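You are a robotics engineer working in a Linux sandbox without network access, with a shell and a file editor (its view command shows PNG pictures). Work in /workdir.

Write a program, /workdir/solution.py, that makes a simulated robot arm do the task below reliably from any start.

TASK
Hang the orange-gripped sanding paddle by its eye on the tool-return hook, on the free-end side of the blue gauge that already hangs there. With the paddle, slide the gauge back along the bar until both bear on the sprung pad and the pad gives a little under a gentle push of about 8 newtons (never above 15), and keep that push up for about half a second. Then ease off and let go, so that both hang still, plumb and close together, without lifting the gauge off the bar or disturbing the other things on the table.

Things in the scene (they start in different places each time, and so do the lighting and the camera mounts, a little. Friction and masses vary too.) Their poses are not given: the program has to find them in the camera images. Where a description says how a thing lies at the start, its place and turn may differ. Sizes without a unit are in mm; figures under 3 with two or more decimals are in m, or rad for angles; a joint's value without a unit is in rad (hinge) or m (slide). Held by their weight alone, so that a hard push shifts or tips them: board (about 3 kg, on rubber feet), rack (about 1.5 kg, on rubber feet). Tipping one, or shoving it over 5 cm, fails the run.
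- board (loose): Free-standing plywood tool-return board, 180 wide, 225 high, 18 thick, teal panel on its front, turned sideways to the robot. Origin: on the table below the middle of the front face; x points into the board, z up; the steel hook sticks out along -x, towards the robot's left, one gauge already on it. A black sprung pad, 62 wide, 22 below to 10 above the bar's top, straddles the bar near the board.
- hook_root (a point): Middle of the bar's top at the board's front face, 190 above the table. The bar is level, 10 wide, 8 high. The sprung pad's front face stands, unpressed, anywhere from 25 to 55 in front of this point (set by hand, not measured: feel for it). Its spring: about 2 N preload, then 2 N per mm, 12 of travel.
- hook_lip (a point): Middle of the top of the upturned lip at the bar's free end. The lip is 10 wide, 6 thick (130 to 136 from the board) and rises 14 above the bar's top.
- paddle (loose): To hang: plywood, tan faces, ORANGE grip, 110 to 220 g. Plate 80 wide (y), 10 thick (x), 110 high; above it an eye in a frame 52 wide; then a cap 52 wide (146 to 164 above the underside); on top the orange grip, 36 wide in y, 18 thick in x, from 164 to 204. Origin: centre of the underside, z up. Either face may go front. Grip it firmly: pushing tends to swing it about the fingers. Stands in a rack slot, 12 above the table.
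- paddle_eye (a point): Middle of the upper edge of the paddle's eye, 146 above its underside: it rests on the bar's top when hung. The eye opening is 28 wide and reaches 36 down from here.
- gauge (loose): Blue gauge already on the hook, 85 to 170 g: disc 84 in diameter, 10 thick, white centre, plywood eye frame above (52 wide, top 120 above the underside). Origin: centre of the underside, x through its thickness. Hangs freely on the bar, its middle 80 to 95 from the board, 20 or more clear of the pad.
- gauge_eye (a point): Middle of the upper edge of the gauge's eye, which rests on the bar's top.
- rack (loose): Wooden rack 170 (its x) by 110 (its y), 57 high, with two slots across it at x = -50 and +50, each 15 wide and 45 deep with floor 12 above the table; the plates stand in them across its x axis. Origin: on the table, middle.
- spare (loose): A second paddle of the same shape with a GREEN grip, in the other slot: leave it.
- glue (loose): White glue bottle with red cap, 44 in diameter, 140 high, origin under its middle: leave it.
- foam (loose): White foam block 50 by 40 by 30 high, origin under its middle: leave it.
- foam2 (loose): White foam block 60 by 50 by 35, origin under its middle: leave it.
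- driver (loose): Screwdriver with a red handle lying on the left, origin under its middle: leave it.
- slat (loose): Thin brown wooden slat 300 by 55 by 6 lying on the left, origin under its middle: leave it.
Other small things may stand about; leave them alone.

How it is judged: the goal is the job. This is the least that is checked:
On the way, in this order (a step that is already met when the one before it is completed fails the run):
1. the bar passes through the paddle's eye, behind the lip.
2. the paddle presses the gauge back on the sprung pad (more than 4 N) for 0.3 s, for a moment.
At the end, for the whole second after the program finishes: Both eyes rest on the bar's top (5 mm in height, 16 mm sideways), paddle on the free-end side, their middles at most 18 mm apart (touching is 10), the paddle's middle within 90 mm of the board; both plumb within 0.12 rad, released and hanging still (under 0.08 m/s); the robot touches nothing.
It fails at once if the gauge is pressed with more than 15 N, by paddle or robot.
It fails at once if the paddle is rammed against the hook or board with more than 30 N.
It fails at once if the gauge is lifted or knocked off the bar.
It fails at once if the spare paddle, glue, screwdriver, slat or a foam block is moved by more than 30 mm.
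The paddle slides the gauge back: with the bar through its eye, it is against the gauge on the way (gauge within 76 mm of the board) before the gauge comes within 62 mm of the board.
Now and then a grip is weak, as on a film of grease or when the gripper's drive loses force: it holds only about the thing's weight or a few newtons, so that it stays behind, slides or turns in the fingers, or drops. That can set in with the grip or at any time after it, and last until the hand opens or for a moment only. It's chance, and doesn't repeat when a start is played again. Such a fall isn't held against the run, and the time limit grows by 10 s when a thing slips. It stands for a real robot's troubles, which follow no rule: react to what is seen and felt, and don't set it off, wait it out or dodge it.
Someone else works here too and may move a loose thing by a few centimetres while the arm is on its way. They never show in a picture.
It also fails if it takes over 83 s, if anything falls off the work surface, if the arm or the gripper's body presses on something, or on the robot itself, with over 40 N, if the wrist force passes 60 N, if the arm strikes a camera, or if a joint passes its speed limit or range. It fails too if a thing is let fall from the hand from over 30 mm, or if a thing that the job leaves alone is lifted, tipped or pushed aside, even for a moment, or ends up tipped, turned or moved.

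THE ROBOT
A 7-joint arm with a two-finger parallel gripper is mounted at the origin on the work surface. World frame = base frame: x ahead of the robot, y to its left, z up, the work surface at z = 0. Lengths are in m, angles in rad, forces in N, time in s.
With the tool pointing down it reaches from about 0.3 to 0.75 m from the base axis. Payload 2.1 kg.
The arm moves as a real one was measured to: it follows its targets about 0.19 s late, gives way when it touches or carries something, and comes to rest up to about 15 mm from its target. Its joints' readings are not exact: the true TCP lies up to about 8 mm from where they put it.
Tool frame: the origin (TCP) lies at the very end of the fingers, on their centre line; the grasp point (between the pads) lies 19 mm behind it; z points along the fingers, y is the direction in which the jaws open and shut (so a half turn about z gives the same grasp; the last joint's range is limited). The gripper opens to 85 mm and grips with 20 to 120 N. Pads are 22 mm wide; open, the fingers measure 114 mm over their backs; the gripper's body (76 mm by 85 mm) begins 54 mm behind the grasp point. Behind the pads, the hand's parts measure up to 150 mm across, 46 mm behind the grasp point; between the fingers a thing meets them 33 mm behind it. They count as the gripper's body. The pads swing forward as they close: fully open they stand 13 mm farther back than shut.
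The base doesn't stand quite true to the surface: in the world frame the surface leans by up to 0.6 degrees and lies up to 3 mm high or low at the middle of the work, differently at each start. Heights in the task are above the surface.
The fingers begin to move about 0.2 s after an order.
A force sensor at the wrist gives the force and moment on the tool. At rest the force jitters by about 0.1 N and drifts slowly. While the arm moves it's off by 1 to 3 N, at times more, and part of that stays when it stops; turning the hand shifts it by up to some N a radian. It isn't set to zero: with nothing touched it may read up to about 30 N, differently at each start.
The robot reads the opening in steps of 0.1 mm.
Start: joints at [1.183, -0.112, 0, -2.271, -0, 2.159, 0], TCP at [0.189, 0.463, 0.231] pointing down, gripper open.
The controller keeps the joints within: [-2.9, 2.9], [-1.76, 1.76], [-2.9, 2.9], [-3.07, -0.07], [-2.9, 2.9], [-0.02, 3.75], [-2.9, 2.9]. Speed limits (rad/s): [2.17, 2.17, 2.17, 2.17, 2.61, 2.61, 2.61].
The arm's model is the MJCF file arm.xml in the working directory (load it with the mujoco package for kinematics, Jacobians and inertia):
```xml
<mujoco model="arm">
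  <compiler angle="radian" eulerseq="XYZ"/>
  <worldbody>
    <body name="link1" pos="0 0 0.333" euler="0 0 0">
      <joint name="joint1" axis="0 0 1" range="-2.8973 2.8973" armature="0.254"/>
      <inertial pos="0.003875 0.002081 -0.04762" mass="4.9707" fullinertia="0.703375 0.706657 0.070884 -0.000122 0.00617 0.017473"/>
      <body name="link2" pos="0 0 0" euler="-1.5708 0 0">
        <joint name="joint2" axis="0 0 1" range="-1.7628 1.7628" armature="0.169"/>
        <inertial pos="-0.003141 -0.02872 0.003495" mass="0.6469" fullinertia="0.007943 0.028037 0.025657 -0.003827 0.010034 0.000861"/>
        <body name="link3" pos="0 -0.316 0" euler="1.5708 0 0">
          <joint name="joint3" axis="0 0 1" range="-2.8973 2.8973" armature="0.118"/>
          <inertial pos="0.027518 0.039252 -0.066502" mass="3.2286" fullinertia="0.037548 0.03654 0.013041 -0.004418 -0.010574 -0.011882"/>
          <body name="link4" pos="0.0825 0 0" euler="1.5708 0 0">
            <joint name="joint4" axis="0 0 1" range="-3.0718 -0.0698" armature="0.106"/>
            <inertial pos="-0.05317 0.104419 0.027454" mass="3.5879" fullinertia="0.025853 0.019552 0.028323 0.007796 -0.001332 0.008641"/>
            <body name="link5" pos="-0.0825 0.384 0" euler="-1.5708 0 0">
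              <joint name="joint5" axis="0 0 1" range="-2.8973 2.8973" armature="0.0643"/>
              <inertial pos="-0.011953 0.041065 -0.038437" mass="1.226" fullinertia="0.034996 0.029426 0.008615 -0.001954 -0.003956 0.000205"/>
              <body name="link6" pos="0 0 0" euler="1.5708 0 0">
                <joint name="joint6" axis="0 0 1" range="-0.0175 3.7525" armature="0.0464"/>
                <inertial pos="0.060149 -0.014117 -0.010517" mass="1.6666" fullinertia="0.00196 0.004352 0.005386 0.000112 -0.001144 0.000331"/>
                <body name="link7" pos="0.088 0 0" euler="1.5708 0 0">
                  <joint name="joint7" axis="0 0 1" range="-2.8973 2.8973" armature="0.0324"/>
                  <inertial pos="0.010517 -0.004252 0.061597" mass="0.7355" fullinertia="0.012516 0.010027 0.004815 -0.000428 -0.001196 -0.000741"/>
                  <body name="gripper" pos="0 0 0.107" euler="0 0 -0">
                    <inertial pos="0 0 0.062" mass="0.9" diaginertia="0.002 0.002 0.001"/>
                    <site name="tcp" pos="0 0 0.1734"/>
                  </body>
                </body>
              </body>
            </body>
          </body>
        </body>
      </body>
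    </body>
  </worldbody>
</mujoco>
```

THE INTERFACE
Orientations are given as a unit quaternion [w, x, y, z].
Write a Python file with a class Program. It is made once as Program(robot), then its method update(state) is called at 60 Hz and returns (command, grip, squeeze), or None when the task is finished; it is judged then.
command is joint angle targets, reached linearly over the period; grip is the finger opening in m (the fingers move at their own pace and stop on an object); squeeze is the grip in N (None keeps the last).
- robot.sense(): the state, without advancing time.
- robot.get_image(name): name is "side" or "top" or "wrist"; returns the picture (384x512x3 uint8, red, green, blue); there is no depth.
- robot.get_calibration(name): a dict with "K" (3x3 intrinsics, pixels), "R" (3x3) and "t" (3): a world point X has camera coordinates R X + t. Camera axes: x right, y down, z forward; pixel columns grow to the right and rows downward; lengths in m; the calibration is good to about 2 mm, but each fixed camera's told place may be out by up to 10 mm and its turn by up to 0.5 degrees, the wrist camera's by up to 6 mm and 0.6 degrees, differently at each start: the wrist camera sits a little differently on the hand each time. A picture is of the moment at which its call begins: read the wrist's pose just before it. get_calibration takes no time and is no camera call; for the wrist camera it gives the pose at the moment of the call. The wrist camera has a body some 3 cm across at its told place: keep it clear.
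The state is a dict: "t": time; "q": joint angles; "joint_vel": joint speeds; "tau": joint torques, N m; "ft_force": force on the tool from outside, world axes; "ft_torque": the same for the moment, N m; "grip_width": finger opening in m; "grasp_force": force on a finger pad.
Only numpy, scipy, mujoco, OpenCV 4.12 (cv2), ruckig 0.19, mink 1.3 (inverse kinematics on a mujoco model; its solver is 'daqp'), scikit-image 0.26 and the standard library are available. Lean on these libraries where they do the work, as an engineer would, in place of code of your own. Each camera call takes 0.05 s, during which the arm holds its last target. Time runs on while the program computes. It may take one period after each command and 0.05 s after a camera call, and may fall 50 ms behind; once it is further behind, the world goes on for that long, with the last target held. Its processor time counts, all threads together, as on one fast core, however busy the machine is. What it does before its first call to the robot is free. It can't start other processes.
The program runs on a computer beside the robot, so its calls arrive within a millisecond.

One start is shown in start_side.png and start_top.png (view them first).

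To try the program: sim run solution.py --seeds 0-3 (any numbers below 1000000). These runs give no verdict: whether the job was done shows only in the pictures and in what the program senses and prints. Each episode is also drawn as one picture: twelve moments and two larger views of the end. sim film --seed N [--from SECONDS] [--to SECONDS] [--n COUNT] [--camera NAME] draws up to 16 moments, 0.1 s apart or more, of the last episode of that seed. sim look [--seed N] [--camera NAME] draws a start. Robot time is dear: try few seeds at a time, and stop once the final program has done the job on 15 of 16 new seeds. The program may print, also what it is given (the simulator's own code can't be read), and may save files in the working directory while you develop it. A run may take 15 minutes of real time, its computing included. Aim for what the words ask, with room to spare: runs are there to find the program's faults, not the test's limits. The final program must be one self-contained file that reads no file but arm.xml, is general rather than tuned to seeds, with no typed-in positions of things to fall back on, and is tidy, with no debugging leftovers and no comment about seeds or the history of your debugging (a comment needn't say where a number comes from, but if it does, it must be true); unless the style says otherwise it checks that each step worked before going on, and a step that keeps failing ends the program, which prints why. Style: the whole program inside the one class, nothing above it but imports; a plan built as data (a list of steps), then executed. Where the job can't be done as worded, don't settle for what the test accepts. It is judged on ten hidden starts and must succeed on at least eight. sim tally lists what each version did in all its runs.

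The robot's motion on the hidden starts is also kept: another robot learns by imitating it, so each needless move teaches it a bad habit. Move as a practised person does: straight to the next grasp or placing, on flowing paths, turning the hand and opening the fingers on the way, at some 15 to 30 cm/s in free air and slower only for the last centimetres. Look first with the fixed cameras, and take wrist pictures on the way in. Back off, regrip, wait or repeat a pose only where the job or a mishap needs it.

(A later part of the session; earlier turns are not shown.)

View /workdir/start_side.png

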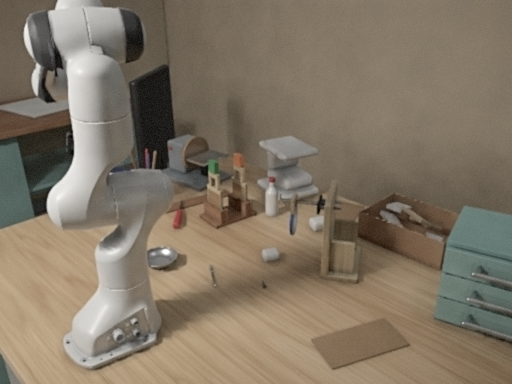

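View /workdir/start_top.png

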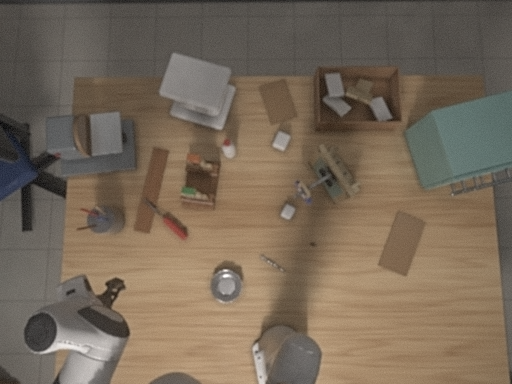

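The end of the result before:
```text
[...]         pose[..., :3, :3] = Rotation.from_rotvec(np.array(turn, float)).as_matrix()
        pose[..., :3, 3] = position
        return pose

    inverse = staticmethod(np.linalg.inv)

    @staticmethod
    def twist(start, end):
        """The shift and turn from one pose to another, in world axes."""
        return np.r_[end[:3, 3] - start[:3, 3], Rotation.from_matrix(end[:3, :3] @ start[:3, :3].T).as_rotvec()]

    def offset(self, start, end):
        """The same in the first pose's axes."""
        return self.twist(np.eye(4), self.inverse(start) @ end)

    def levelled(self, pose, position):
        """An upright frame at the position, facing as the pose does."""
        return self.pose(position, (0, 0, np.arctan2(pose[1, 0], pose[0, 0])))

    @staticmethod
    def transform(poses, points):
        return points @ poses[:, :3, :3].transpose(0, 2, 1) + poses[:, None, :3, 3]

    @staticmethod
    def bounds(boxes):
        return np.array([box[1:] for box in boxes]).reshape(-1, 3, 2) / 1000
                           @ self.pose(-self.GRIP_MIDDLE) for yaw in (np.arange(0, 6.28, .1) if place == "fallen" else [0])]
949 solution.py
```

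```bash
cd /workdir && awk 'length>120{print FILENAME": "FNR": "length}' solution.py; cat solution.py
```

```bash
cd /workdir && cat dev/run.py dev/stats_.py; sim tally | tail -30
```

```text
solution.py: 739: 124
import itertools
from collections import Counter, deque
from types import SimpleNamespace

import cv2
import mink
import mujoco
import numpy as np
import ruckig
from scipy.spatial.transform import Rotation
from skimage.feature import peak_local_max


class Program:
    """Hangs the orange paddle on the hook and presses the gauge home with it.

    Poses are 4x4 matrices. The paddle's frame sits at the top of its eye and the
    board's at the hook's root, so that a hung paddle has the board's axes.
    """

    # Parts as boxes in mm: colour, x range, y range, z range.
    PADDLE = [("orange", -9, 9, -18, 18, 18, 58), ("ply", -5, 5, -26, 26, 0, 18),
              ("ply", -5, 5, -26, -14, -36, 0), ("ply", -5, 5, 14, 26, -36, 0),
              ("ply", -5, 5, -40, 40, -146, -36)]
    BOARD = [("ply", 0, 18, -90, 90, -178, 35), ("teal", -.4, 0, -66, 66, -177, -3),
             ("steel", -4, 0, -25, 25, -17, 13), ("steel", -136, -4, -5, 5, -8, 0),
             ("steel", -136, -130, -5, 5, 0, 14)]
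    SPARE = [("green", *PADDLE[0][1:]), *PADDLE[1:]]
    BOARD_FROM_ABOVE = [("bright", 0, 18, y, y + 60, 34, 35) for y in (-90, -30, 30)] + [BOARD[1], BOARD[3]]
    OPEN_PADS = [("dark", -11, 11, 42.7, 50.2, -50, -13), ("dark", -11, 11, -50.2, -42.7, -50, -13)]
    SHUT_FINGERS = [("dark", -14, 14, -26, 26, -45, 0), ("dark", -20, 20, -45, 45, -65, -30),
                    ("dark", -20, 20, -75, 75, -100, -45)]
    # Rough bounds for collision checks: knuckles, body, camera and wrist; the things around.
    HAND = [(None, -20, 20, -75, 75, -75, -55), (None, -38, 38, -43, 43, -175, -73),
            (None, -103, -63, 2, 42, -163, -123), (None, -55, 55, -55, 55, -330, -175)]
    BOARD_FITTINGS = [(None, 18, 110, -90, 90, -190, -80), (None, -55, 0, -31, 31, -22, 10),
                      (None, -100, -75, -42, 42, -110, 12)]
    RACK = [(None, -90, 90, -60, 60, -158, -100)]
    GLUE = [(None, -30, 30, -30, 30, 0, 145)]
    # RGB weights that read higher on each material than on what surrounds it.
    TONES = {"orange": (1, -1, 0), "green": (-1, 1, 0), "teal": (-1, 1, 0), "ply": (-1.5, 3, -1.5),
             "steel": (-1, 0, 1), "bright": (0, .9, -.3), "dark": (-.15, -.15, -.15), None: (0, 0, 0)}

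    # The arm as a spring-damper, fitted to recorded motion; friction is set a little below the fit.
    JOINT_STIFFNESS = np.array([35, 23, 49, 23, 39, 22, 12.])
    JOINT_DAMPING = np.array([4.9, 5.6, 5.8, 5.5, 5.9, 2.1, 1.5])
    JOINT_FRICTION = np.array([.85, .7, .65, .52, .68, .6, .32])
    HAND_STIFFNESS = np.repeat([410, 18.], 3)
    HAND_DAMPING = np.repeat([38, 2.2], 3)
    DELAY = .06
    PERIOD = 1 / 60

    # Heights above the table.
    RACKED_EYE, BAR_HEIGHT, GAUGE_CENTRE, GLUE_CAP = .158, .190, .124, .133
    ALOFT = .42      # of the tool, where the held paddle can turn above everything
    # How the paddle can come to rest: the height of its grip's middle, and its turn from upright.
    RESTS = [("racked", .196, (0, 0, 0)), ("hooked", .228, (0, 0, 0)), ("fallen", .184, (0, 0, 0)),
             ("fallen", .009, (0, 1.55, 0)), ("fallen", .045, (0, 1.35, 0)), ("fallen", .015, (0, 1.9, 0)),
             ("fallen", .04, (1.57, 0, 0))]
    GRIP_MIDDLE = np.array([0, 0, .038])
    SQUEEZE = 110
    WIDE, NARROW = .037, .015      # how much wider than the grip the jaws open: freely, and by the board

    # Places from the hook's root: along the bar, above it, and the eye's way in.
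    LIP_TIP, BEHIND_LIP, GAUGE_START = -.136, -.117, -.088
    OVER_LIP, OVER_BAR = .020, .004
    FAR, NEAR = (-.195, 0, .115), (-.160, 0, OVER_LIP)

    PUSH = 8.
    PUSH_TIME = .5
    # Sliding speed against the force's excess over PUSH.
    PUSH_LAW = ((-6, -4, -.8, -.3, 1.5, 3), (.04, .02, .013, 0, 0, -.015))
    CRASH_FORCE = 30.
    TRIES = 4

    def __init__(self, robot):
        cv2.setNumThreads(1)
        self.robot = robot
        self.model = mujoco.MjModel.from_xml_path("arm.xml")
        self.model.joint("joint4").range[1] = -.5      # never straighten the elbow
        self.measured = mink.Configuration(self.model)
        self.planned = mink.Configuration(self.model)
        self.tool_task = mink.FrameTask("tcp", "site", position_cost=1, orientation_cost=.3)
        self.posture_task = mink.PostureTask(self.model, cost=[0, 0, .02, 0, 0, 0, 0])
        self.paddle_shape = self.shape(self.PADDLE)
        self.spare_shape = self.shape(self.SPARE)
        self.board_shape = self.shape(self.BOARD)
        self.finger_shape = self.shape(self.SHUT_FINGERS)

        # What is known of the scene and of the job.
        self.paddle = self.spare = self.rack = self.glue = self.board = None
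        self.spare_slot = None      # the spare's offset from the racked paddle
        self.place = "racked"       # or "held", "hooked", "fallen", "lost"
        self.pressed = False
        self.mount = np.eye(4)      # correction to the wrist camera's place on the hand
        self.looked = 0.

        # The paddle in the tool frame: as intended, and as seen.
        self.grasp, self.span = self.make_grasp()
        self.held = self.grasp
        self.way_out = []
        self.opening = .085

        # Sensing and control.
        self.state = self.tool = None
        self.now = self.commanded = self.lead = 0.
        self.forces = deque(maxlen=60)
        self.force_zero = np.zeros(3)
        self.trim = np.zeros(6)
        self.drag = np.zeros(7)           # which way each joint's friction acts
        self.soft_axis = np.zeros(3)      # the direction in which the arm is left to give way
        self.stop_at(np.eye(4))

        # A step runs if the paddle is in one of its places. It returns None, or what went wrong;
        # the plan then resumes at the step's fallback, or at "find" if the paddle is lost.
        steps = [
            ("survey",   self.survey,   "racked",               "survey"),
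            ("find",     self.find,     "lost",                 "find"),
            ("go over",  self.go_over,  "fallen",               "find"),
            ("reach",    self.reach,    "racked fallen hooked", "reach"),
            ("grip",     self.grip,     "racked fallen hooked", "reach"),
            ("lift",     self.lift,     "racked",               "reach"),
            ("right",    self.right,    "fallen",               "reach"),
            ("carry",    self.carry,    "held",                 "carry"),
            ("thread",   self.thread,   "held",                 "carry"),
            ("press",    self.press,    "hooked",               "let go"),
            ("let go",   self.let_go,   "hooked",               "reach"),
            ("withdraw", self.withdraw, "hooked",               "reach"),
        ]
        self.plan = [dict(zip(("name", "run", "places", "fallback"), step)) for step in steps]
        self.job = self.execute()

    def update(self, state):
        self.observe(state)
        if len(self.forces) == 1:
            self.zero_force(1)
        if np.linalg.norm(self.force()) > self.CRASH_FORCE:
            print("Giving up: the hand has run into something.")
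            return None
        if next(self.job, "finished") == "finished":
            return None
        return self.servo(), self.opening, self.SQUEEZE

    def execute(self):
        self.planned.update(self.state["q"])
        self.posture_task.set_target(self.state["q"])
        self.stop_at(self.tool)
        names = [step["name"] for step in self.plan]
        failures = Counter()
        index = 0
        while index < len(self.plan):
            step = self.plan[index]
            self.arrival = max(self.arrival, self.now)
            trouble = (yield from step["run"]()) if self.place in step["places"].split() else None
            if trouble is None:
                index += 1
                continue
            failures[step["name"]] += 1
            print(f"{self.now:.1f} s, {step['name']}: {trouble}")
            if failures[step["name"]] >= self.TRIES:
                print(f"Giving up: '{step['name']}' keeps failing.")
                self.brake()
                yield from self.settle()
                return
            index = names.index("find" if self.place == "lost" else step["fallback"])
        print(f"Done after {self.now:.1f} s.")

    # ------------------------------------------------------------------ steps

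    def survey(self):
        """Find both grips and the board with the fixed cameras."""
        yield from self.calibrate_mount()
        views = [self.picture("top"), self.picture("side")]
        grip_height = self.RACKED_EYE + .044
        pairs = [(a + b, orange, green)
                 for a, orange in self.spots(views, self.orangeness, grip_height)
                 for b, green in self.spots(views, self.greenness, grip_height)
                 if .075 < np.linalg.norm(orange - green) < .125]
        if not pairs:
            return "no orange grip beside a green one"
        _, orange, green = max(pairs, key=lambda pair: pair[0])
        across = (orange - green) * np.sign(orange[0] - green[0])
        turn = (0, 0, np.arctan2(across[1], across[0]))
        self.paddle = self.pose((*orange, self.RACKED_EYE), turn)
        self.spare_slot = np.copysign(.1, green[0] - orange[0])
        self.place_rack()
        caps = self.spots(views, self.redness, self.GLUE_CAP)
        self.glue = self.pose((*caps[0][1], 0)) if caps else None

        gauges = self.spots(views, self.blueness, self.GAUGE_CENTRE)
        if not gauges:
            return "no blue gauge in sight"
        outline = self.shape(self.BOARD_FROM_ABOVE)
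        guesses = [self.pose((*gauges[0][1], self.BAR_HEIGHT), (0, 0, yaw)) @ self.pose((-self.GAUGE_START, 0, 0))
                   for yaw in np.radians(np.arange(-140, -20, 4))]
        self.board, score = max((self.search(views[0], outline, guess, (.028, .04, 0, 0, 0, 0), .004)
                                 for guess in guesses), key=lambda found: found[1])
        if score < .2:
            return "no board behind the gauge"

    def find(self):
        """Look for a lost paddle: from here, then from higher up."""
        if not self.opening:
            yield from self.open_to(.085)
            yield from self.wait(.6)
        spot = self.paddle[:2, 3]
        for back in (None, .08, .22, -.1):
            if back is not None:
                yield from self.swing_aloft(self.levelled(self.board, (*spot, self.ALOFT))
                                            @ self.pose((0, -back, 0)) @ self.inverse(self.make_grasp()[0]))
            yield from self.settle()
            if self.spot_paddle((yield from self.glance())):
                self.grasp, self.span = self.make_grasp()
                return
        return "the paddle is nowhere to be seen"

    def go_over(self):
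        """Choose how to take the fallen paddle, and turn the hand to suit above it."""
        if not self.choose_grasp():
            self.place = "lost"
            return "no free and reachable grasp on the fallen paddle"
        self.opening = self.span + self.WIDE
        over = self.over_grip(.1)
        yield from self.swing_aloft(over)
        self.move(over, .2)
        yield from self.wait(self.arrival - self.now - .3)

    def reach(self):
        """Fly to the grip, steering by wrist pictures, and come down around it."""
        slack = self.NARROW if self.place == "hooked" else self.WIDE
        self.opening = self.span + slack
        height, seen = .075, False
        if np.linalg.norm(self.offset(self.over_grip(0), self.tool)[:3]) < .06:
            seen = self.locate_paddle((yield from self.glance()))
            if seen and (np.abs(self.offset(self.over_grip(0), self.tool)[:2]) < (.012, slack / 2 - .002)).all():
                height = 0
        if height:
            rise = max(0, self.over_grip(height)[2, 3] - self.goal[2, 3])
            self.move(self.pose((0, 0, rise)) @ self.goal, .15)
            yield from self.settle(lambda: self.tool[2, 3] > self.over_grip(.04)[2, 3])
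        self.move(self.over_grip(height), .28 if height else .1)
        while True:
            yield
            gap = self.offset(self.over_grip(0), self.tool)
            aside, above = np.linalg.norm(gap[:2]), -gap[2]
            if above > .012 and self.due(self.paddle @ (*self.GRIP_MIDDLE, 1)):
                picture = yield from self.glance()
                seen = self.locate_paddle(picture)
                self.move(self.over_grip(height), .15)
                if seen and self.place == "racked" and above > .04:
                    self.place_rack(picture)
            if height and seen and aside < (.045 if self.place == "racked" else .01) and above > .055:
                height = 0
                self.move(self.over_grip(0), .13)
            if not height and aside < .003 and abs(above) < .012:
                return
            if self.now > self.arrival + 1.2:
                self.place = "lost"
                return "could not get to the grip" if seen else "the paddle is not where it was"

    def grip(self):
        """Close on the grip."""
        self.opening = 0
        yield from self.wait(1, self.firm)
        self.held = self.grasp.copy()
        self.held[[0, 2], 3] = (self.inverse(self.tool) @ self.paddle)[[0, 2], 3]
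        self.zero_force(20)
        if not self.firm():
            yield from self.open_to(self.span + self.NARROW)
            return "no firm hold on the grip"

    def lift(self):
        """Draw the paddle out of its slot; if it does not come along, put it back."""
        grasped, floor = self.held, self.carried()[2, 3]
        self.move(self.goal @ self.pose((0, 0, -.045)), .11)
        yield from self.wait(1, lambda: self.carried()[2, 3] > floor + .007 or not self.firm())
        if (self.firm() and self.locate_held((yield from self.glance()))
                and np.linalg.norm(self.offset(grasped, self.held)[:3]) < .005):
            self.move(self.goal @ self.pose((0, 0, -.105)), .2)
            yield from self.wait(1, lambda: self.carried()[2, 3] > floor + .055 or not self.firm())
            if self.firm():
                self.place = "held"
                return
        self.brake()
        yield from self.settle()
        if self.holding() and self.locate_held((yield from self.glance())):
            self.zero_force(4)
            self.move(self.goal @ self.pose((0, 0, max(0, self.carried()[2, 3] - floor))), .06)
            yield from self.settle(lambda: self.force()[2] > 4 or not self.holding())
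            self.stop_at(self.tool)
        yield from self.open_to(self.span + self.WIDE)
        return "the grip is weak or the paddle slipped"

    def right(self):
        """Raise the fallen paddle clear of things and turn it upright in front of the hook."""
        for step in self.way_out:
            self.move(self.pose(step) @ self.goal, .15)
            yield from self.wait(self.arrival - self.now - .2, lambda: not self.holding())
        if self.holding():
            yield from self.swing_aloft(self.at_hook(self.FAR))
< truncated lines 302-695 >
...   seen, _ = self.search(picture, pads, picture.tool, (.006, .006, .006, 0, 0, 0), .0015)
        seen, quality = self.fit(picture, pads, seen, picture.tool, [.004] * 3 + [.002] * 3, (3, 3))
        if quality > .3:
            self.mount = self.mount @ self.inverse(picture.tool) @ seen

    def locate(self, picture, shape, pose, span, step):
        """A resting paddle's pose within a span of where it was, or None. In its slot it may lean."""
        up = np.eye(3)[np.abs(pose[2, :3]).argmax()]
        level, lean = 1 - up, np.array([0, up[2] * (self.place != "hooked"), 0])
        pose, _ = self.search(picture, shape, pose, (*span * level, 0, 0, 0), step)
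        pose, _ = self.search(picture, shape, pose, (*.004 * level, *(.08 * up + .12 * lean)), .002)
        pose, quality = self.fit(picture, shape, pose, pose,
                                 (*(.02 * level + .005 * up), *(.1 * up + .015 * level + .015 * lean)))
        return pose if quality > .5 else None

    def locate_paddle(self, picture):
        """Refresh the paddle's pose, searching wider if it is not about where it was."""
        for span, step in (.04, .003), (.09, .005):
            if (pose := self.locate(picture, self.paddle_shape, self.paddle, span, step)) is not None:
                self.paddle = pose
                return True
        return False

    def place_rack(self, picture=None):
        """Place the rack and the spare by the racked paddle, and the spare exactly if it shows."""
        upright = self.levelled(self.paddle, self.paddle[:3, 3])
        self.rack, self.spare = (upright @ self.pose((share * self.spare_slot, 0, 0)) for share in (.5, 1))
        if picture and (pose := self.locate(picture, self.spare_shape, self.spare, .024, .003)) is not None:
            self.spare = pose

    def spot_paddle(self, picture):
        """Find the paddle anywhere in a picture, trying each way it can rest on each orange patch."""
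        orange = cv2.GaussianBlur(self.orangeness(*cv2.split(picture.rgb)), (0, 0), 3)
        _, _, sizes, centres = cv2.connectedComponentsWithStats((orange > max(25, .65 * orange.max())).astype(np.uint8))
        camera, found = self.inverse(picture.view), []
        for centre in centres[1:][np.argsort(-sizes[1:, cv2.CC_STAT_AREA])[:2]]:
            ray = camera[:3, :3] @ np.linalg.solve(picture.K, (*centre, 1))
            for place, height, turn in self.RESTS:
                middle = camera[:3, 3] + ray * (height - camera[2, 3]) / ray[2]
                x, y, _ = self.offset(self.rack if place == "racked" else self.board, self.pose(middle))[:3]
                if (place == "racked" and max(abs(x), abs(y)) > .09
                        or place == "hooked" and (x < -.135 or abs(y) > .02)):
                    continue
                facing = self.levelled(self.rack if place == "racked" else self.board, middle)
                guesses = [facing @ self.pose((0, 0, 0), (0, 0, yaw)) @ self.pose((0, 0, 0), turn)
                           @ self.pose(-self.GRIP_MIDDLE) for yaw in (np.arange(0, 6.28, .1) if place == "fallen" else [0])]
                level = np.abs(guesses[0][2, :3]) < .5
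                ranked = sorted((self.search(picture, self.paddle_shape, guess, (*.006 * level, 0, 0, 0), .003)
                                 for guess in guesses), key=lambda result: -result[1])
                for guess, _ in ranked[:20]:
                    pose, quality = self.fit(picture, self.paddle_shape, guess, guess,
                                             [.006] * 3 + [.05] * 3, (4, 2, 2, 2))
                    if quality > .6 and self.in_view(picture.K, picture.view, pose @ (0, 0, -.09, 1)):
                        found.append((quality + .15 * (place != "fallen"), place, pose))
        if found:
            _, self.place, self.paddle = max(found, key=lambda result: result[0])
        return bool(found)

    def locate_held(self, picture):
        """Follow the paddle in the fingers, where it can only slide and turn between the pads."""
        jaws = np.abs(self.grasp[1, :3]).round()
        free = 1 - jaws

        def refine(guess):
            return self.fit(picture, self.paddle_shape, guess, guess,
                            (*(.001 * jaws + .003 * free), *(.03 * jaws + .004 * free)), (3, 2, 2))

        known = picture.tool @ self.held
        pose, quality = refine(known)
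        if quality < .6:
            slid, _ = self.search(picture, self.paddle_shape, known @ self.pose((0, 0, -.012)),
                                  (*free * (.015, .015, .021), *.3 * jaws), .0025)
            pose, quality = max((pose, quality + .03), refine(slid), key=lambda result: result[1])
        if quality > .42:
            self.held = self.inverse(picture.tool) @ pose
        return quality > .42

    def locate_board(self, picture):
        """Refresh the board's pose, searching wider if it is not about where it was."""
        for span, turn, step in (.04, .17, .007), (.085, .35, .01):
            guess, _ = self.search(picture, self.board_shape, self.board, (span, span, 0, 0, 0, turn), step)
            pose, quality = self.fit(picture, self.board_shape, guess, self.levelled(guess, guess[:3, 3]),
                                     (.02, .02, .006, .01, .01, .1), (8, 5, 3, 2, 2))
            if quality > .5:
                self.board = pose
                return True
        return False

    @staticmethod
    def orangeness(r, g, b):
        return r - g - 2 * np.maximum(np.abs(r - 3 * g + 2 * b) - 15, 0) - 20

    @staticmethod
    def redness(r, g, b):
        return r - 2 * g + b - 10

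    @staticmethod
    def greenness(r, g, b):
        return g - np.maximum(r, b)

    @staticmethod
    def blueness(r, g, b):
        blue = 300 * (b - g) / (r + g + b + 30)
        around = cv2.medianBlur(np.clip(blue + 128, 0, 255).astype(np.uint8), 21) - np.float32(128)
        return blue - around + np.minimum(blue, 0) / 2

    def spots(self, views, colour, height):
        """Places within reach, best first, where both views show the colour at that height."""
        grid = np.stack(np.meshgrid(np.arange(.2, .8, .004), np.arange(-.6, .6, .004), [height], [1]), -1)[:, :, 0, 0]
        maps = []
        for picture in views:
            seen = grid @ (picture.K @ picture.view[:3]).T
            plane = cv2.remap(colour(*cv2.split(picture.rgb)), (seen[..., :2] / seen[..., 2:]).astype(np.float32),
                              None, cv2.INTER_LINEAR)
            maps.append(cv2.dilate(plane, np.ones((7, 7))))
        both = cv2.GaussianBlur(np.minimum(*maps) + np.maximum(*maps) / 4, (0, 0), 2.5)
        return [(both[i, j], grid[i, j, :2]) for i, j in peak_local_max(both, 8, threshold_abs=8, num_peaks=4)]

    # ---------------------------------------------------------- model fitting

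    def shape(self, boxes, grazing=.13):
        """Sample points on the boxes' edges, each with its direction, two face normals and tone."""
        bounds = self.bounds(boxes)
        tones = np.array([self.TONES[box[0]] for box in boxes], float)
        samples, axes = [], np.eye(3)
        for middle, half, tone in zip(bounds.mean(2), np.ptp(bounds, axis=2) / 2, tones):
            for k, a, b in itertools.product(np.flatnonzero(half > .0019), (-1, 1), (-1, 1)):
                one, other = a * axes[(k + 1) % 3], b * axes[(k + 2) % 3]
                count = int(np.clip(65 * np.sqrt(half[k]), 3, 14))
                samples += [(middle + half * (one + other + u * axes[k]), axes[k], one, other, tone)
                            for u in np.linspace(-1, 1, count + 2)[1:-1]]
        return SimpleNamespace(bounds=bounds, tones=tones, samples=np.array(samples), grazing=grazing)

    @staticmethod
    def crossings(shape, eye, rays):
        """How far along each ray it enters each box (infinity for a miss)."""
        ends = (shape.bounds - eye[:, None]) / rays[:, None, :, None]
        enter, leave = ends.min(3).max(2), ends.max(3).min(2)
        return np.where((enter < leave) & (leave > 0), enter, np.inf)

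    def outline(self, picture, shape, pose, creases=False):
        """The visible edge samples: model points, pixels, outward normals in the picture, tones."""
        view = picture.view @ pose
        eye = self.inverse(view)[:3, 3]
        rays = shape.samples[:, 0] - eye
        facing = -np.einsum("nfk,nk->nf", shape.samples[:, 2:4], rays) / np.linalg.norm(rays, axis=1)[:, None]
        use = (facing.max(1) > shape.grazing) & (creases | (facing.min(1) < shape.grazing))
        points, along, one, other, tones = shape.samples[use].transpose(1, 0, 2)
        rays, facing = rays[use], facing[use]
        outward = np.cross(rays, along)
        away = np.where(facing[:, :1] > facing[:, 1:], other, one)
        outward *= (np.sign((outward * away).sum(1)) / np.linalg.norm(outward, axis=1))[:, None]
        seen = points @ view[:3, :3].T + view[:3, 3]
        pixels = seen / seen[:, 2:] @ picture.K[:2].T
        normals = outward @ view[:2, :3].T
        normals /= np.linalg.norm(normals, axis=1)[:, None]

        beside = self.crossings(shape, eye, rays + outward * seen[:, 2:] * 1.5 / picture.K[0, 0])
        merges = (tones[:, None] == shape.tones).all(2) & (facing.min(1) < 0)[:, None]
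        hidden = (beside < np.where(merges, np.inf, .97)).any(1)
        if shape is self.board_shape:
            for screen, place in (self.finger_shape, picture.tool), (self.paddle_shape, picture.tool @ self.held):
                local = self.inverse(place) @ pose
                hidden |= (self.crossings(screen, (local @ (*eye, 1))[:3], rays @ local[:3, :3].T) < 1).any(1)
        size = np.array(picture.rgb.shape[1::-1])
        keep = ~hidden & (seen[:, 2] > .03) & (pixels > 4).all(1) & (pixels < size - 5).all(1)
        return points[keep], pixels[keep], normals[keep], tones[keep]

    def search(self, picture, shape, pose, spans, step):
        """The pose on a grid around this one whose outline best lies on colour edges, and its score."""
        points, _, normals, tones = self.outline(picture, shape, pose)
        if len(points) < 12:
            return pose, 0
        steps = np.repeat([step, step / np.linalg.norm(points, axis=1).mean()], 3)
        axes = [np.linspace(-span, span, 2 * int(np.ceil(span / d)) + 1) for span, d in zip(spans, steps)]
        grid = np.stack(np.meshgrid(*axes), -1).reshape(-1, 6)
        poses = pose @ self.pose(grid[:, :3], grid[:, 3:])
        blur = max(.7, .45 * step * picture.K[0, 0] / np.linalg.norm((picture.view @ pose)[:3, 3]))
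        soft = cv2.GaussianBlur(picture.rgb, (0, 0), blur)
        projections = (picture.K @ picture.view[:3] @ poses).astype(np.float32)
        u, v, depth = (projections[:, k, :3] @ points.T.astype(np.float32) + projections[:, k, 3:] for k in range(3))
        du, dv = (normals.T * (blur + .7)).astype(np.float32)
        inside, outside = (cv2.remap(soft, u / depth + side * du, v / depth + side * dv, cv2.INTER_LINEAR,
                                     borderMode=cv2.BORDER_REPLICATE) for side in (-1, 1))
        scores = np.tanh(np.einsum("mnc,nc->mn", inside - outside, tones.astype(np.float32)) / 15).mean(1)
        return poses[scores.argmax()], scores.max()

    @staticmethod
    def edge_offsets(picture, pixels, normals, tones, reach):
        """The distance to the best edge along each normal, and its weight. Colour tells edges
        apart from afar but is blurred, so within two pixels the sharper brightness counts too."""
        offsets = np.arange(-reach - 2, reach + 3)
        line = (pixels[:, None] + offsets[:, None] * normals[:, None]).astype(np.float32)
        colours = cv2.remap(picture.rgb, line, None, cv2.INTER_LINEAR, borderMode=cv2.BORDER_REPLICATE)
        change = colours[:, :-2] - colours[:, 2:]
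        if reach > 2:
            strength = np.einsum("nkc,nc->nk", change, tones)
        else:
            strength = np.sqrt((.3 * change.mean(2)) ** 2 + 3 * change.var(2))
        best = (strength[:, 1:-1] * np.exp(-.5 * (offsets[2:-2] / reach) ** 2)).argmax(1)
        left, peak, right = (strength[np.arange(len(best)), best + k] for k in range(3))
        fraction = np.clip(.5 * (left - right) / np.minimum(left - 2 * peak + right, -1e-3), -1, 1)
        return best - reach + fraction, np.clip((peak - 1.5) / 5, 0, 1)

    def fit(self, picture, shape, pose, prior, sigmas, reaches=(4, 3, 2, 2)):
        """Pull the model's edges onto the picture's. Returns the pose and the share of edges matched."""
        belief = np.diag(np.asarray(sigmas, float) ** -2)
        for reach in reaches:
            points, pixels, normals, tones = self.outline(picture, shape, pose, creases=reach <= 2)
            if len(points) < 12:
                return pose, 0
            distances, weights = self.edge_offsets(picture, pixels, normals, tones, reach)
            view = picture.view @ pose
            seen = points @ view[:3, :3].T + view[:3, 3]
            slopes = np.c_[normals, -(normals * seen[:, :2]).sum(1) / seen[:, 2]] * picture.K[0, 0] / seen[:, 2:]
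            slopes = slopes @ view[:3, :3]
            jacobian = np.c_[slopes, np.cross(points, slopes)]
            pull, change = belief @ self.offset(pose, prior), np.zeros(6)
            for scale in np.geomspace(reach, max(reach / 5, .8), 4):
                weighted = jacobian.T * .5 * weights / (1 + ((jacobian @ change - distances) / scale) ** 2) ** 2
                change = np.linalg.solve(weighted @ jacobian + belief, weighted @ distances + pull)
            pose = pose @ self.pose(change[:3], change[3:])
        return pose, weights @ (np.abs(jacobian @ change - distances) < 1.2) / max(len(points), len(shape.samples) / 6)

    # --------------------------------------------------------------- geometry

    @staticmethod
    def pose(position, turn=(0, 0, 0)):
        position = np.asarray(position, float)
        pose = np.tile(np.eye(4), position.shape[:-1] + (1, 1))
        pose[..., :3, :3] = Rotation.from_rotvec(np.array(turn, float)).as_matrix()
        pose[..., :3, 3] = position
        return pose

    inverse = staticmethod(np.linalg.inv)

    @staticmethod
    def twist(start, end):
        """The shift and turn from one pose to another, in world axes."""
        return np.r_[end[:3, 3] - start[:3, 3], Rotation.from_matrix(end[:3, :3] @ start[:3, :3].T).as_rotvec()]

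    def offset(self, start, end):
        """The same in the first pose's axes."""
        return self.twist(np.eye(4), self.inverse(start) @ end)

    def levelled(self, pose, position):
        """An upright frame at the position, facing as the pose does."""
        return self.pose(position, (0, 0, np.arctan2(pose[1, 0], pose[0, 0])))

    @staticmethod
    def transform(poses, points):
        return points @ poses[:, :3, :3].transpose(0, 2, 1) + poses[:, None, :3, 3]

    @staticmethod
    def bounds(boxes):
        return np.array([box[1:] for box in boxes]).reshape(-1, 3, 2) / 1000
```

```text
import sys,pickle,time,os,numpy as np
sys.path.insert(0,'.')
import solution
from scipy.spatial.transform import Rotation
def show(T): return np.r_[T[:3,3]*1e3,Rotation.from_matrix(T[:3,:3]).as_euler('xyz',True)].round(1).tolist()
class Program(solution.Program):
    def __init__(s,r):
        super().__init__(r); s.log=[]; s.pics=[]; s.txt=[]; s.stage=''; s.lastq=0; s.id=None
        for st in s.plan+getattr(s,'repairs',[]): st['run']=s.wrap(st['name'],st['run'])
    def say(s,*a): s.txt.append('%.2f '%s.now+' '.join(map(str,a)))
    def wrap(s,n,f):
        def g():
            s.stage=n; s.say('STEP',n); r=yield from f()
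            if r: s.say('   ->',r)
            return r
        return g
    def picture(s,c):
        p=super().picture(c); s.pics.append(dict(t=s.now,cam=c,rgb=p.rgb.round().clip(0,255).astype('u1'),K=p.K,view=p.view,tool=p.tool,stage=s.stage,fits=[],before=dict(paddle=s.paddle,board=s.board,held=s.held)))
        if c=='top' and s.id is None: s.id=int(p.view[0,3]*1e5)
        return p
    def fit(s,pic,shape,*a,**k):
        r=super().fit(pic,shape,*a,**k); s.lastq=r[1]; s.pics[-1]['fits'].append(('paddle' if shape is s.paddle_shape else 'board' if shape is s.board_shape else 'other',r[0],r[1])); return r
    def loc(s,n,f,p,attr,*a):
        t=time.process_time(); k=len(s.pics[-1]['fits']); r=f(p,*a); s.say('  ',n,bool(r),[round(float(x[2]),2) for x in s.pics[-1]['fits'][k:]],show(getattr(s,attr)),'%dms'%(1e3*(time.process_time()-t))); return r
    def locate_paddle(s,p,*a): return s.loc('paddle',super().locate_paddle,p,'paddle',*a)
    def place_rack(s,p=None):
        super().place_rack(p)
        if p: s.say('   spare',round(s.lastq,2),show(np.linalg.inv(s.paddle)@s.spare))
    def locate_held(s,p): return s.loc('held  ',super().locate_held,p,'held')
    def locate_board(s,p): return s.loc('board ',super().locate_board,p,'board')
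    def way_in(s):
        r=super().way_in(); s.say('   way',r,'spare',show(np.linalg.inv(s.board)@s.spare)); return r
    def update(s,st):
        t=time.process_time()
        try: r=super().update(st)
        except Exception:
            import traceback; traceback.print_exc(file=sys.stdout); r=None
        s.log.append(dict(s.state,stage=s.stage,tool=s.tool,ref=s.reference(s.now-s.DELAY),cmd=r[0] if r else s.log[-1]['cmd'],eye=s.eye() if s.held is not None else np.zeros(3),push=s.push() if s.board is not None else 0,F=s.force(),trim=s.trim.copy(),cpu=time.process_time()-t,held=s.held,board=s.board))
        if r is None or (False):
            s.say('mount',show(s.mount)); print('id',s.id); os.makedirs('data/r',exist_ok=True)
            pickle.dump((s.log,s.pics,s.txt),open(f'data/r/{s.id}.pkl','wb'))
        return r
import sys,pickle,glob,os,numpy as np
np.set_printoptions(precision=1,suppress=True,linewidth=170)
for f in sys.argv[1:] or sorted(glob.glob('data/r/*.pkl'),key=os.path.getmtime):
    f=f if '/' in f else f'data/r/{f}.pkl'
    log,pics,txt=pickle.load(open(f,'rb')); A=lambda k:np.array([l[k] for l in log]); st=A('stage'); e=A('eye')*1e3; t=A('t'); push=A('push')
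    if 'press' not in st: continue
    th=(st=='thread')&(e[:,0]>-142)&(e[:,0]<-124); pr=st=='press'; k=np.flatnonzero(pr)[push[pr].argmax()]; o=np.flatnonzero((t>t[k])&(A('grip_width')>.02))
    if not len(o) or not th.any(): continue
    o=o[0]; fin=[p for p in pics if p['t']>t[o]]; P=[x[1] for x in fin[0]['fits'] if x[0]=='paddle'][-1] if fin else np.eye(4); h=(np.linalg.inv(log[k]['board'])@P)[:3,3]*1e3
    print(f[7:-4],'T%.1f'%t[-1],'lip yz',np.abs(e[th,1:]-(0,20)).max(0),'peak %.1f >7: %.2fs'%(push[k],(pr&(push>7)).sum()/60),'x %.1f'%e[k,0],'open',e[o]-(e[k,0],0,0),'final',h-(e[k,0],0,0))
version 1, dev/snap.py: 8 runs, on seeds 0-7; peak wrist force 0 N, highest fall 0 mm, largest shift of a thing to be left alone 0 mm
version 2, dev/explore.py: 4 runs, on seeds 0-3; peak wrist force 6 N, highest fall 0 mm, largest shift of a thing to be left alone 5 mm
version 3, dev/run.py: 12 runs, on seeds 0-11; peak wrist force 31 N, highest fall 53 mm, largest shift of a thing to be left alone 0 mm
version 4, dev/drop.py: 20 runs, on seeds 2-11; peak wrist force 60 N, highest fall 138 mm, largest shift of a thing to be left alone 38 mm
version 5, dev/run.py: 8 runs, on seeds 100-107; peak wrist force 44 N, highest fall 2 mm, largest shift of a thing to be left alone 27 mm
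version 6, dev/snap2.py: 32 runs, on seeds 200-231; peak wrist force 0 N, highest fall 0 mm, largest shift of a thing to be left alone 0 mm
version 7, dev/run.py: 4 runs, on seeds 102,104,227,229; peak wrist force 8 N, highest fall 0 mm, largest shift of a thing to be left alone 6 mm
version 8, dev/fault.py: 8 runs, on seeds 100-103,105-107,227; peak wrist force 9 N, highest fall 52 mm, largest shift of a thing to be left alone 52 mm
The program as it stands hasn't run.
```

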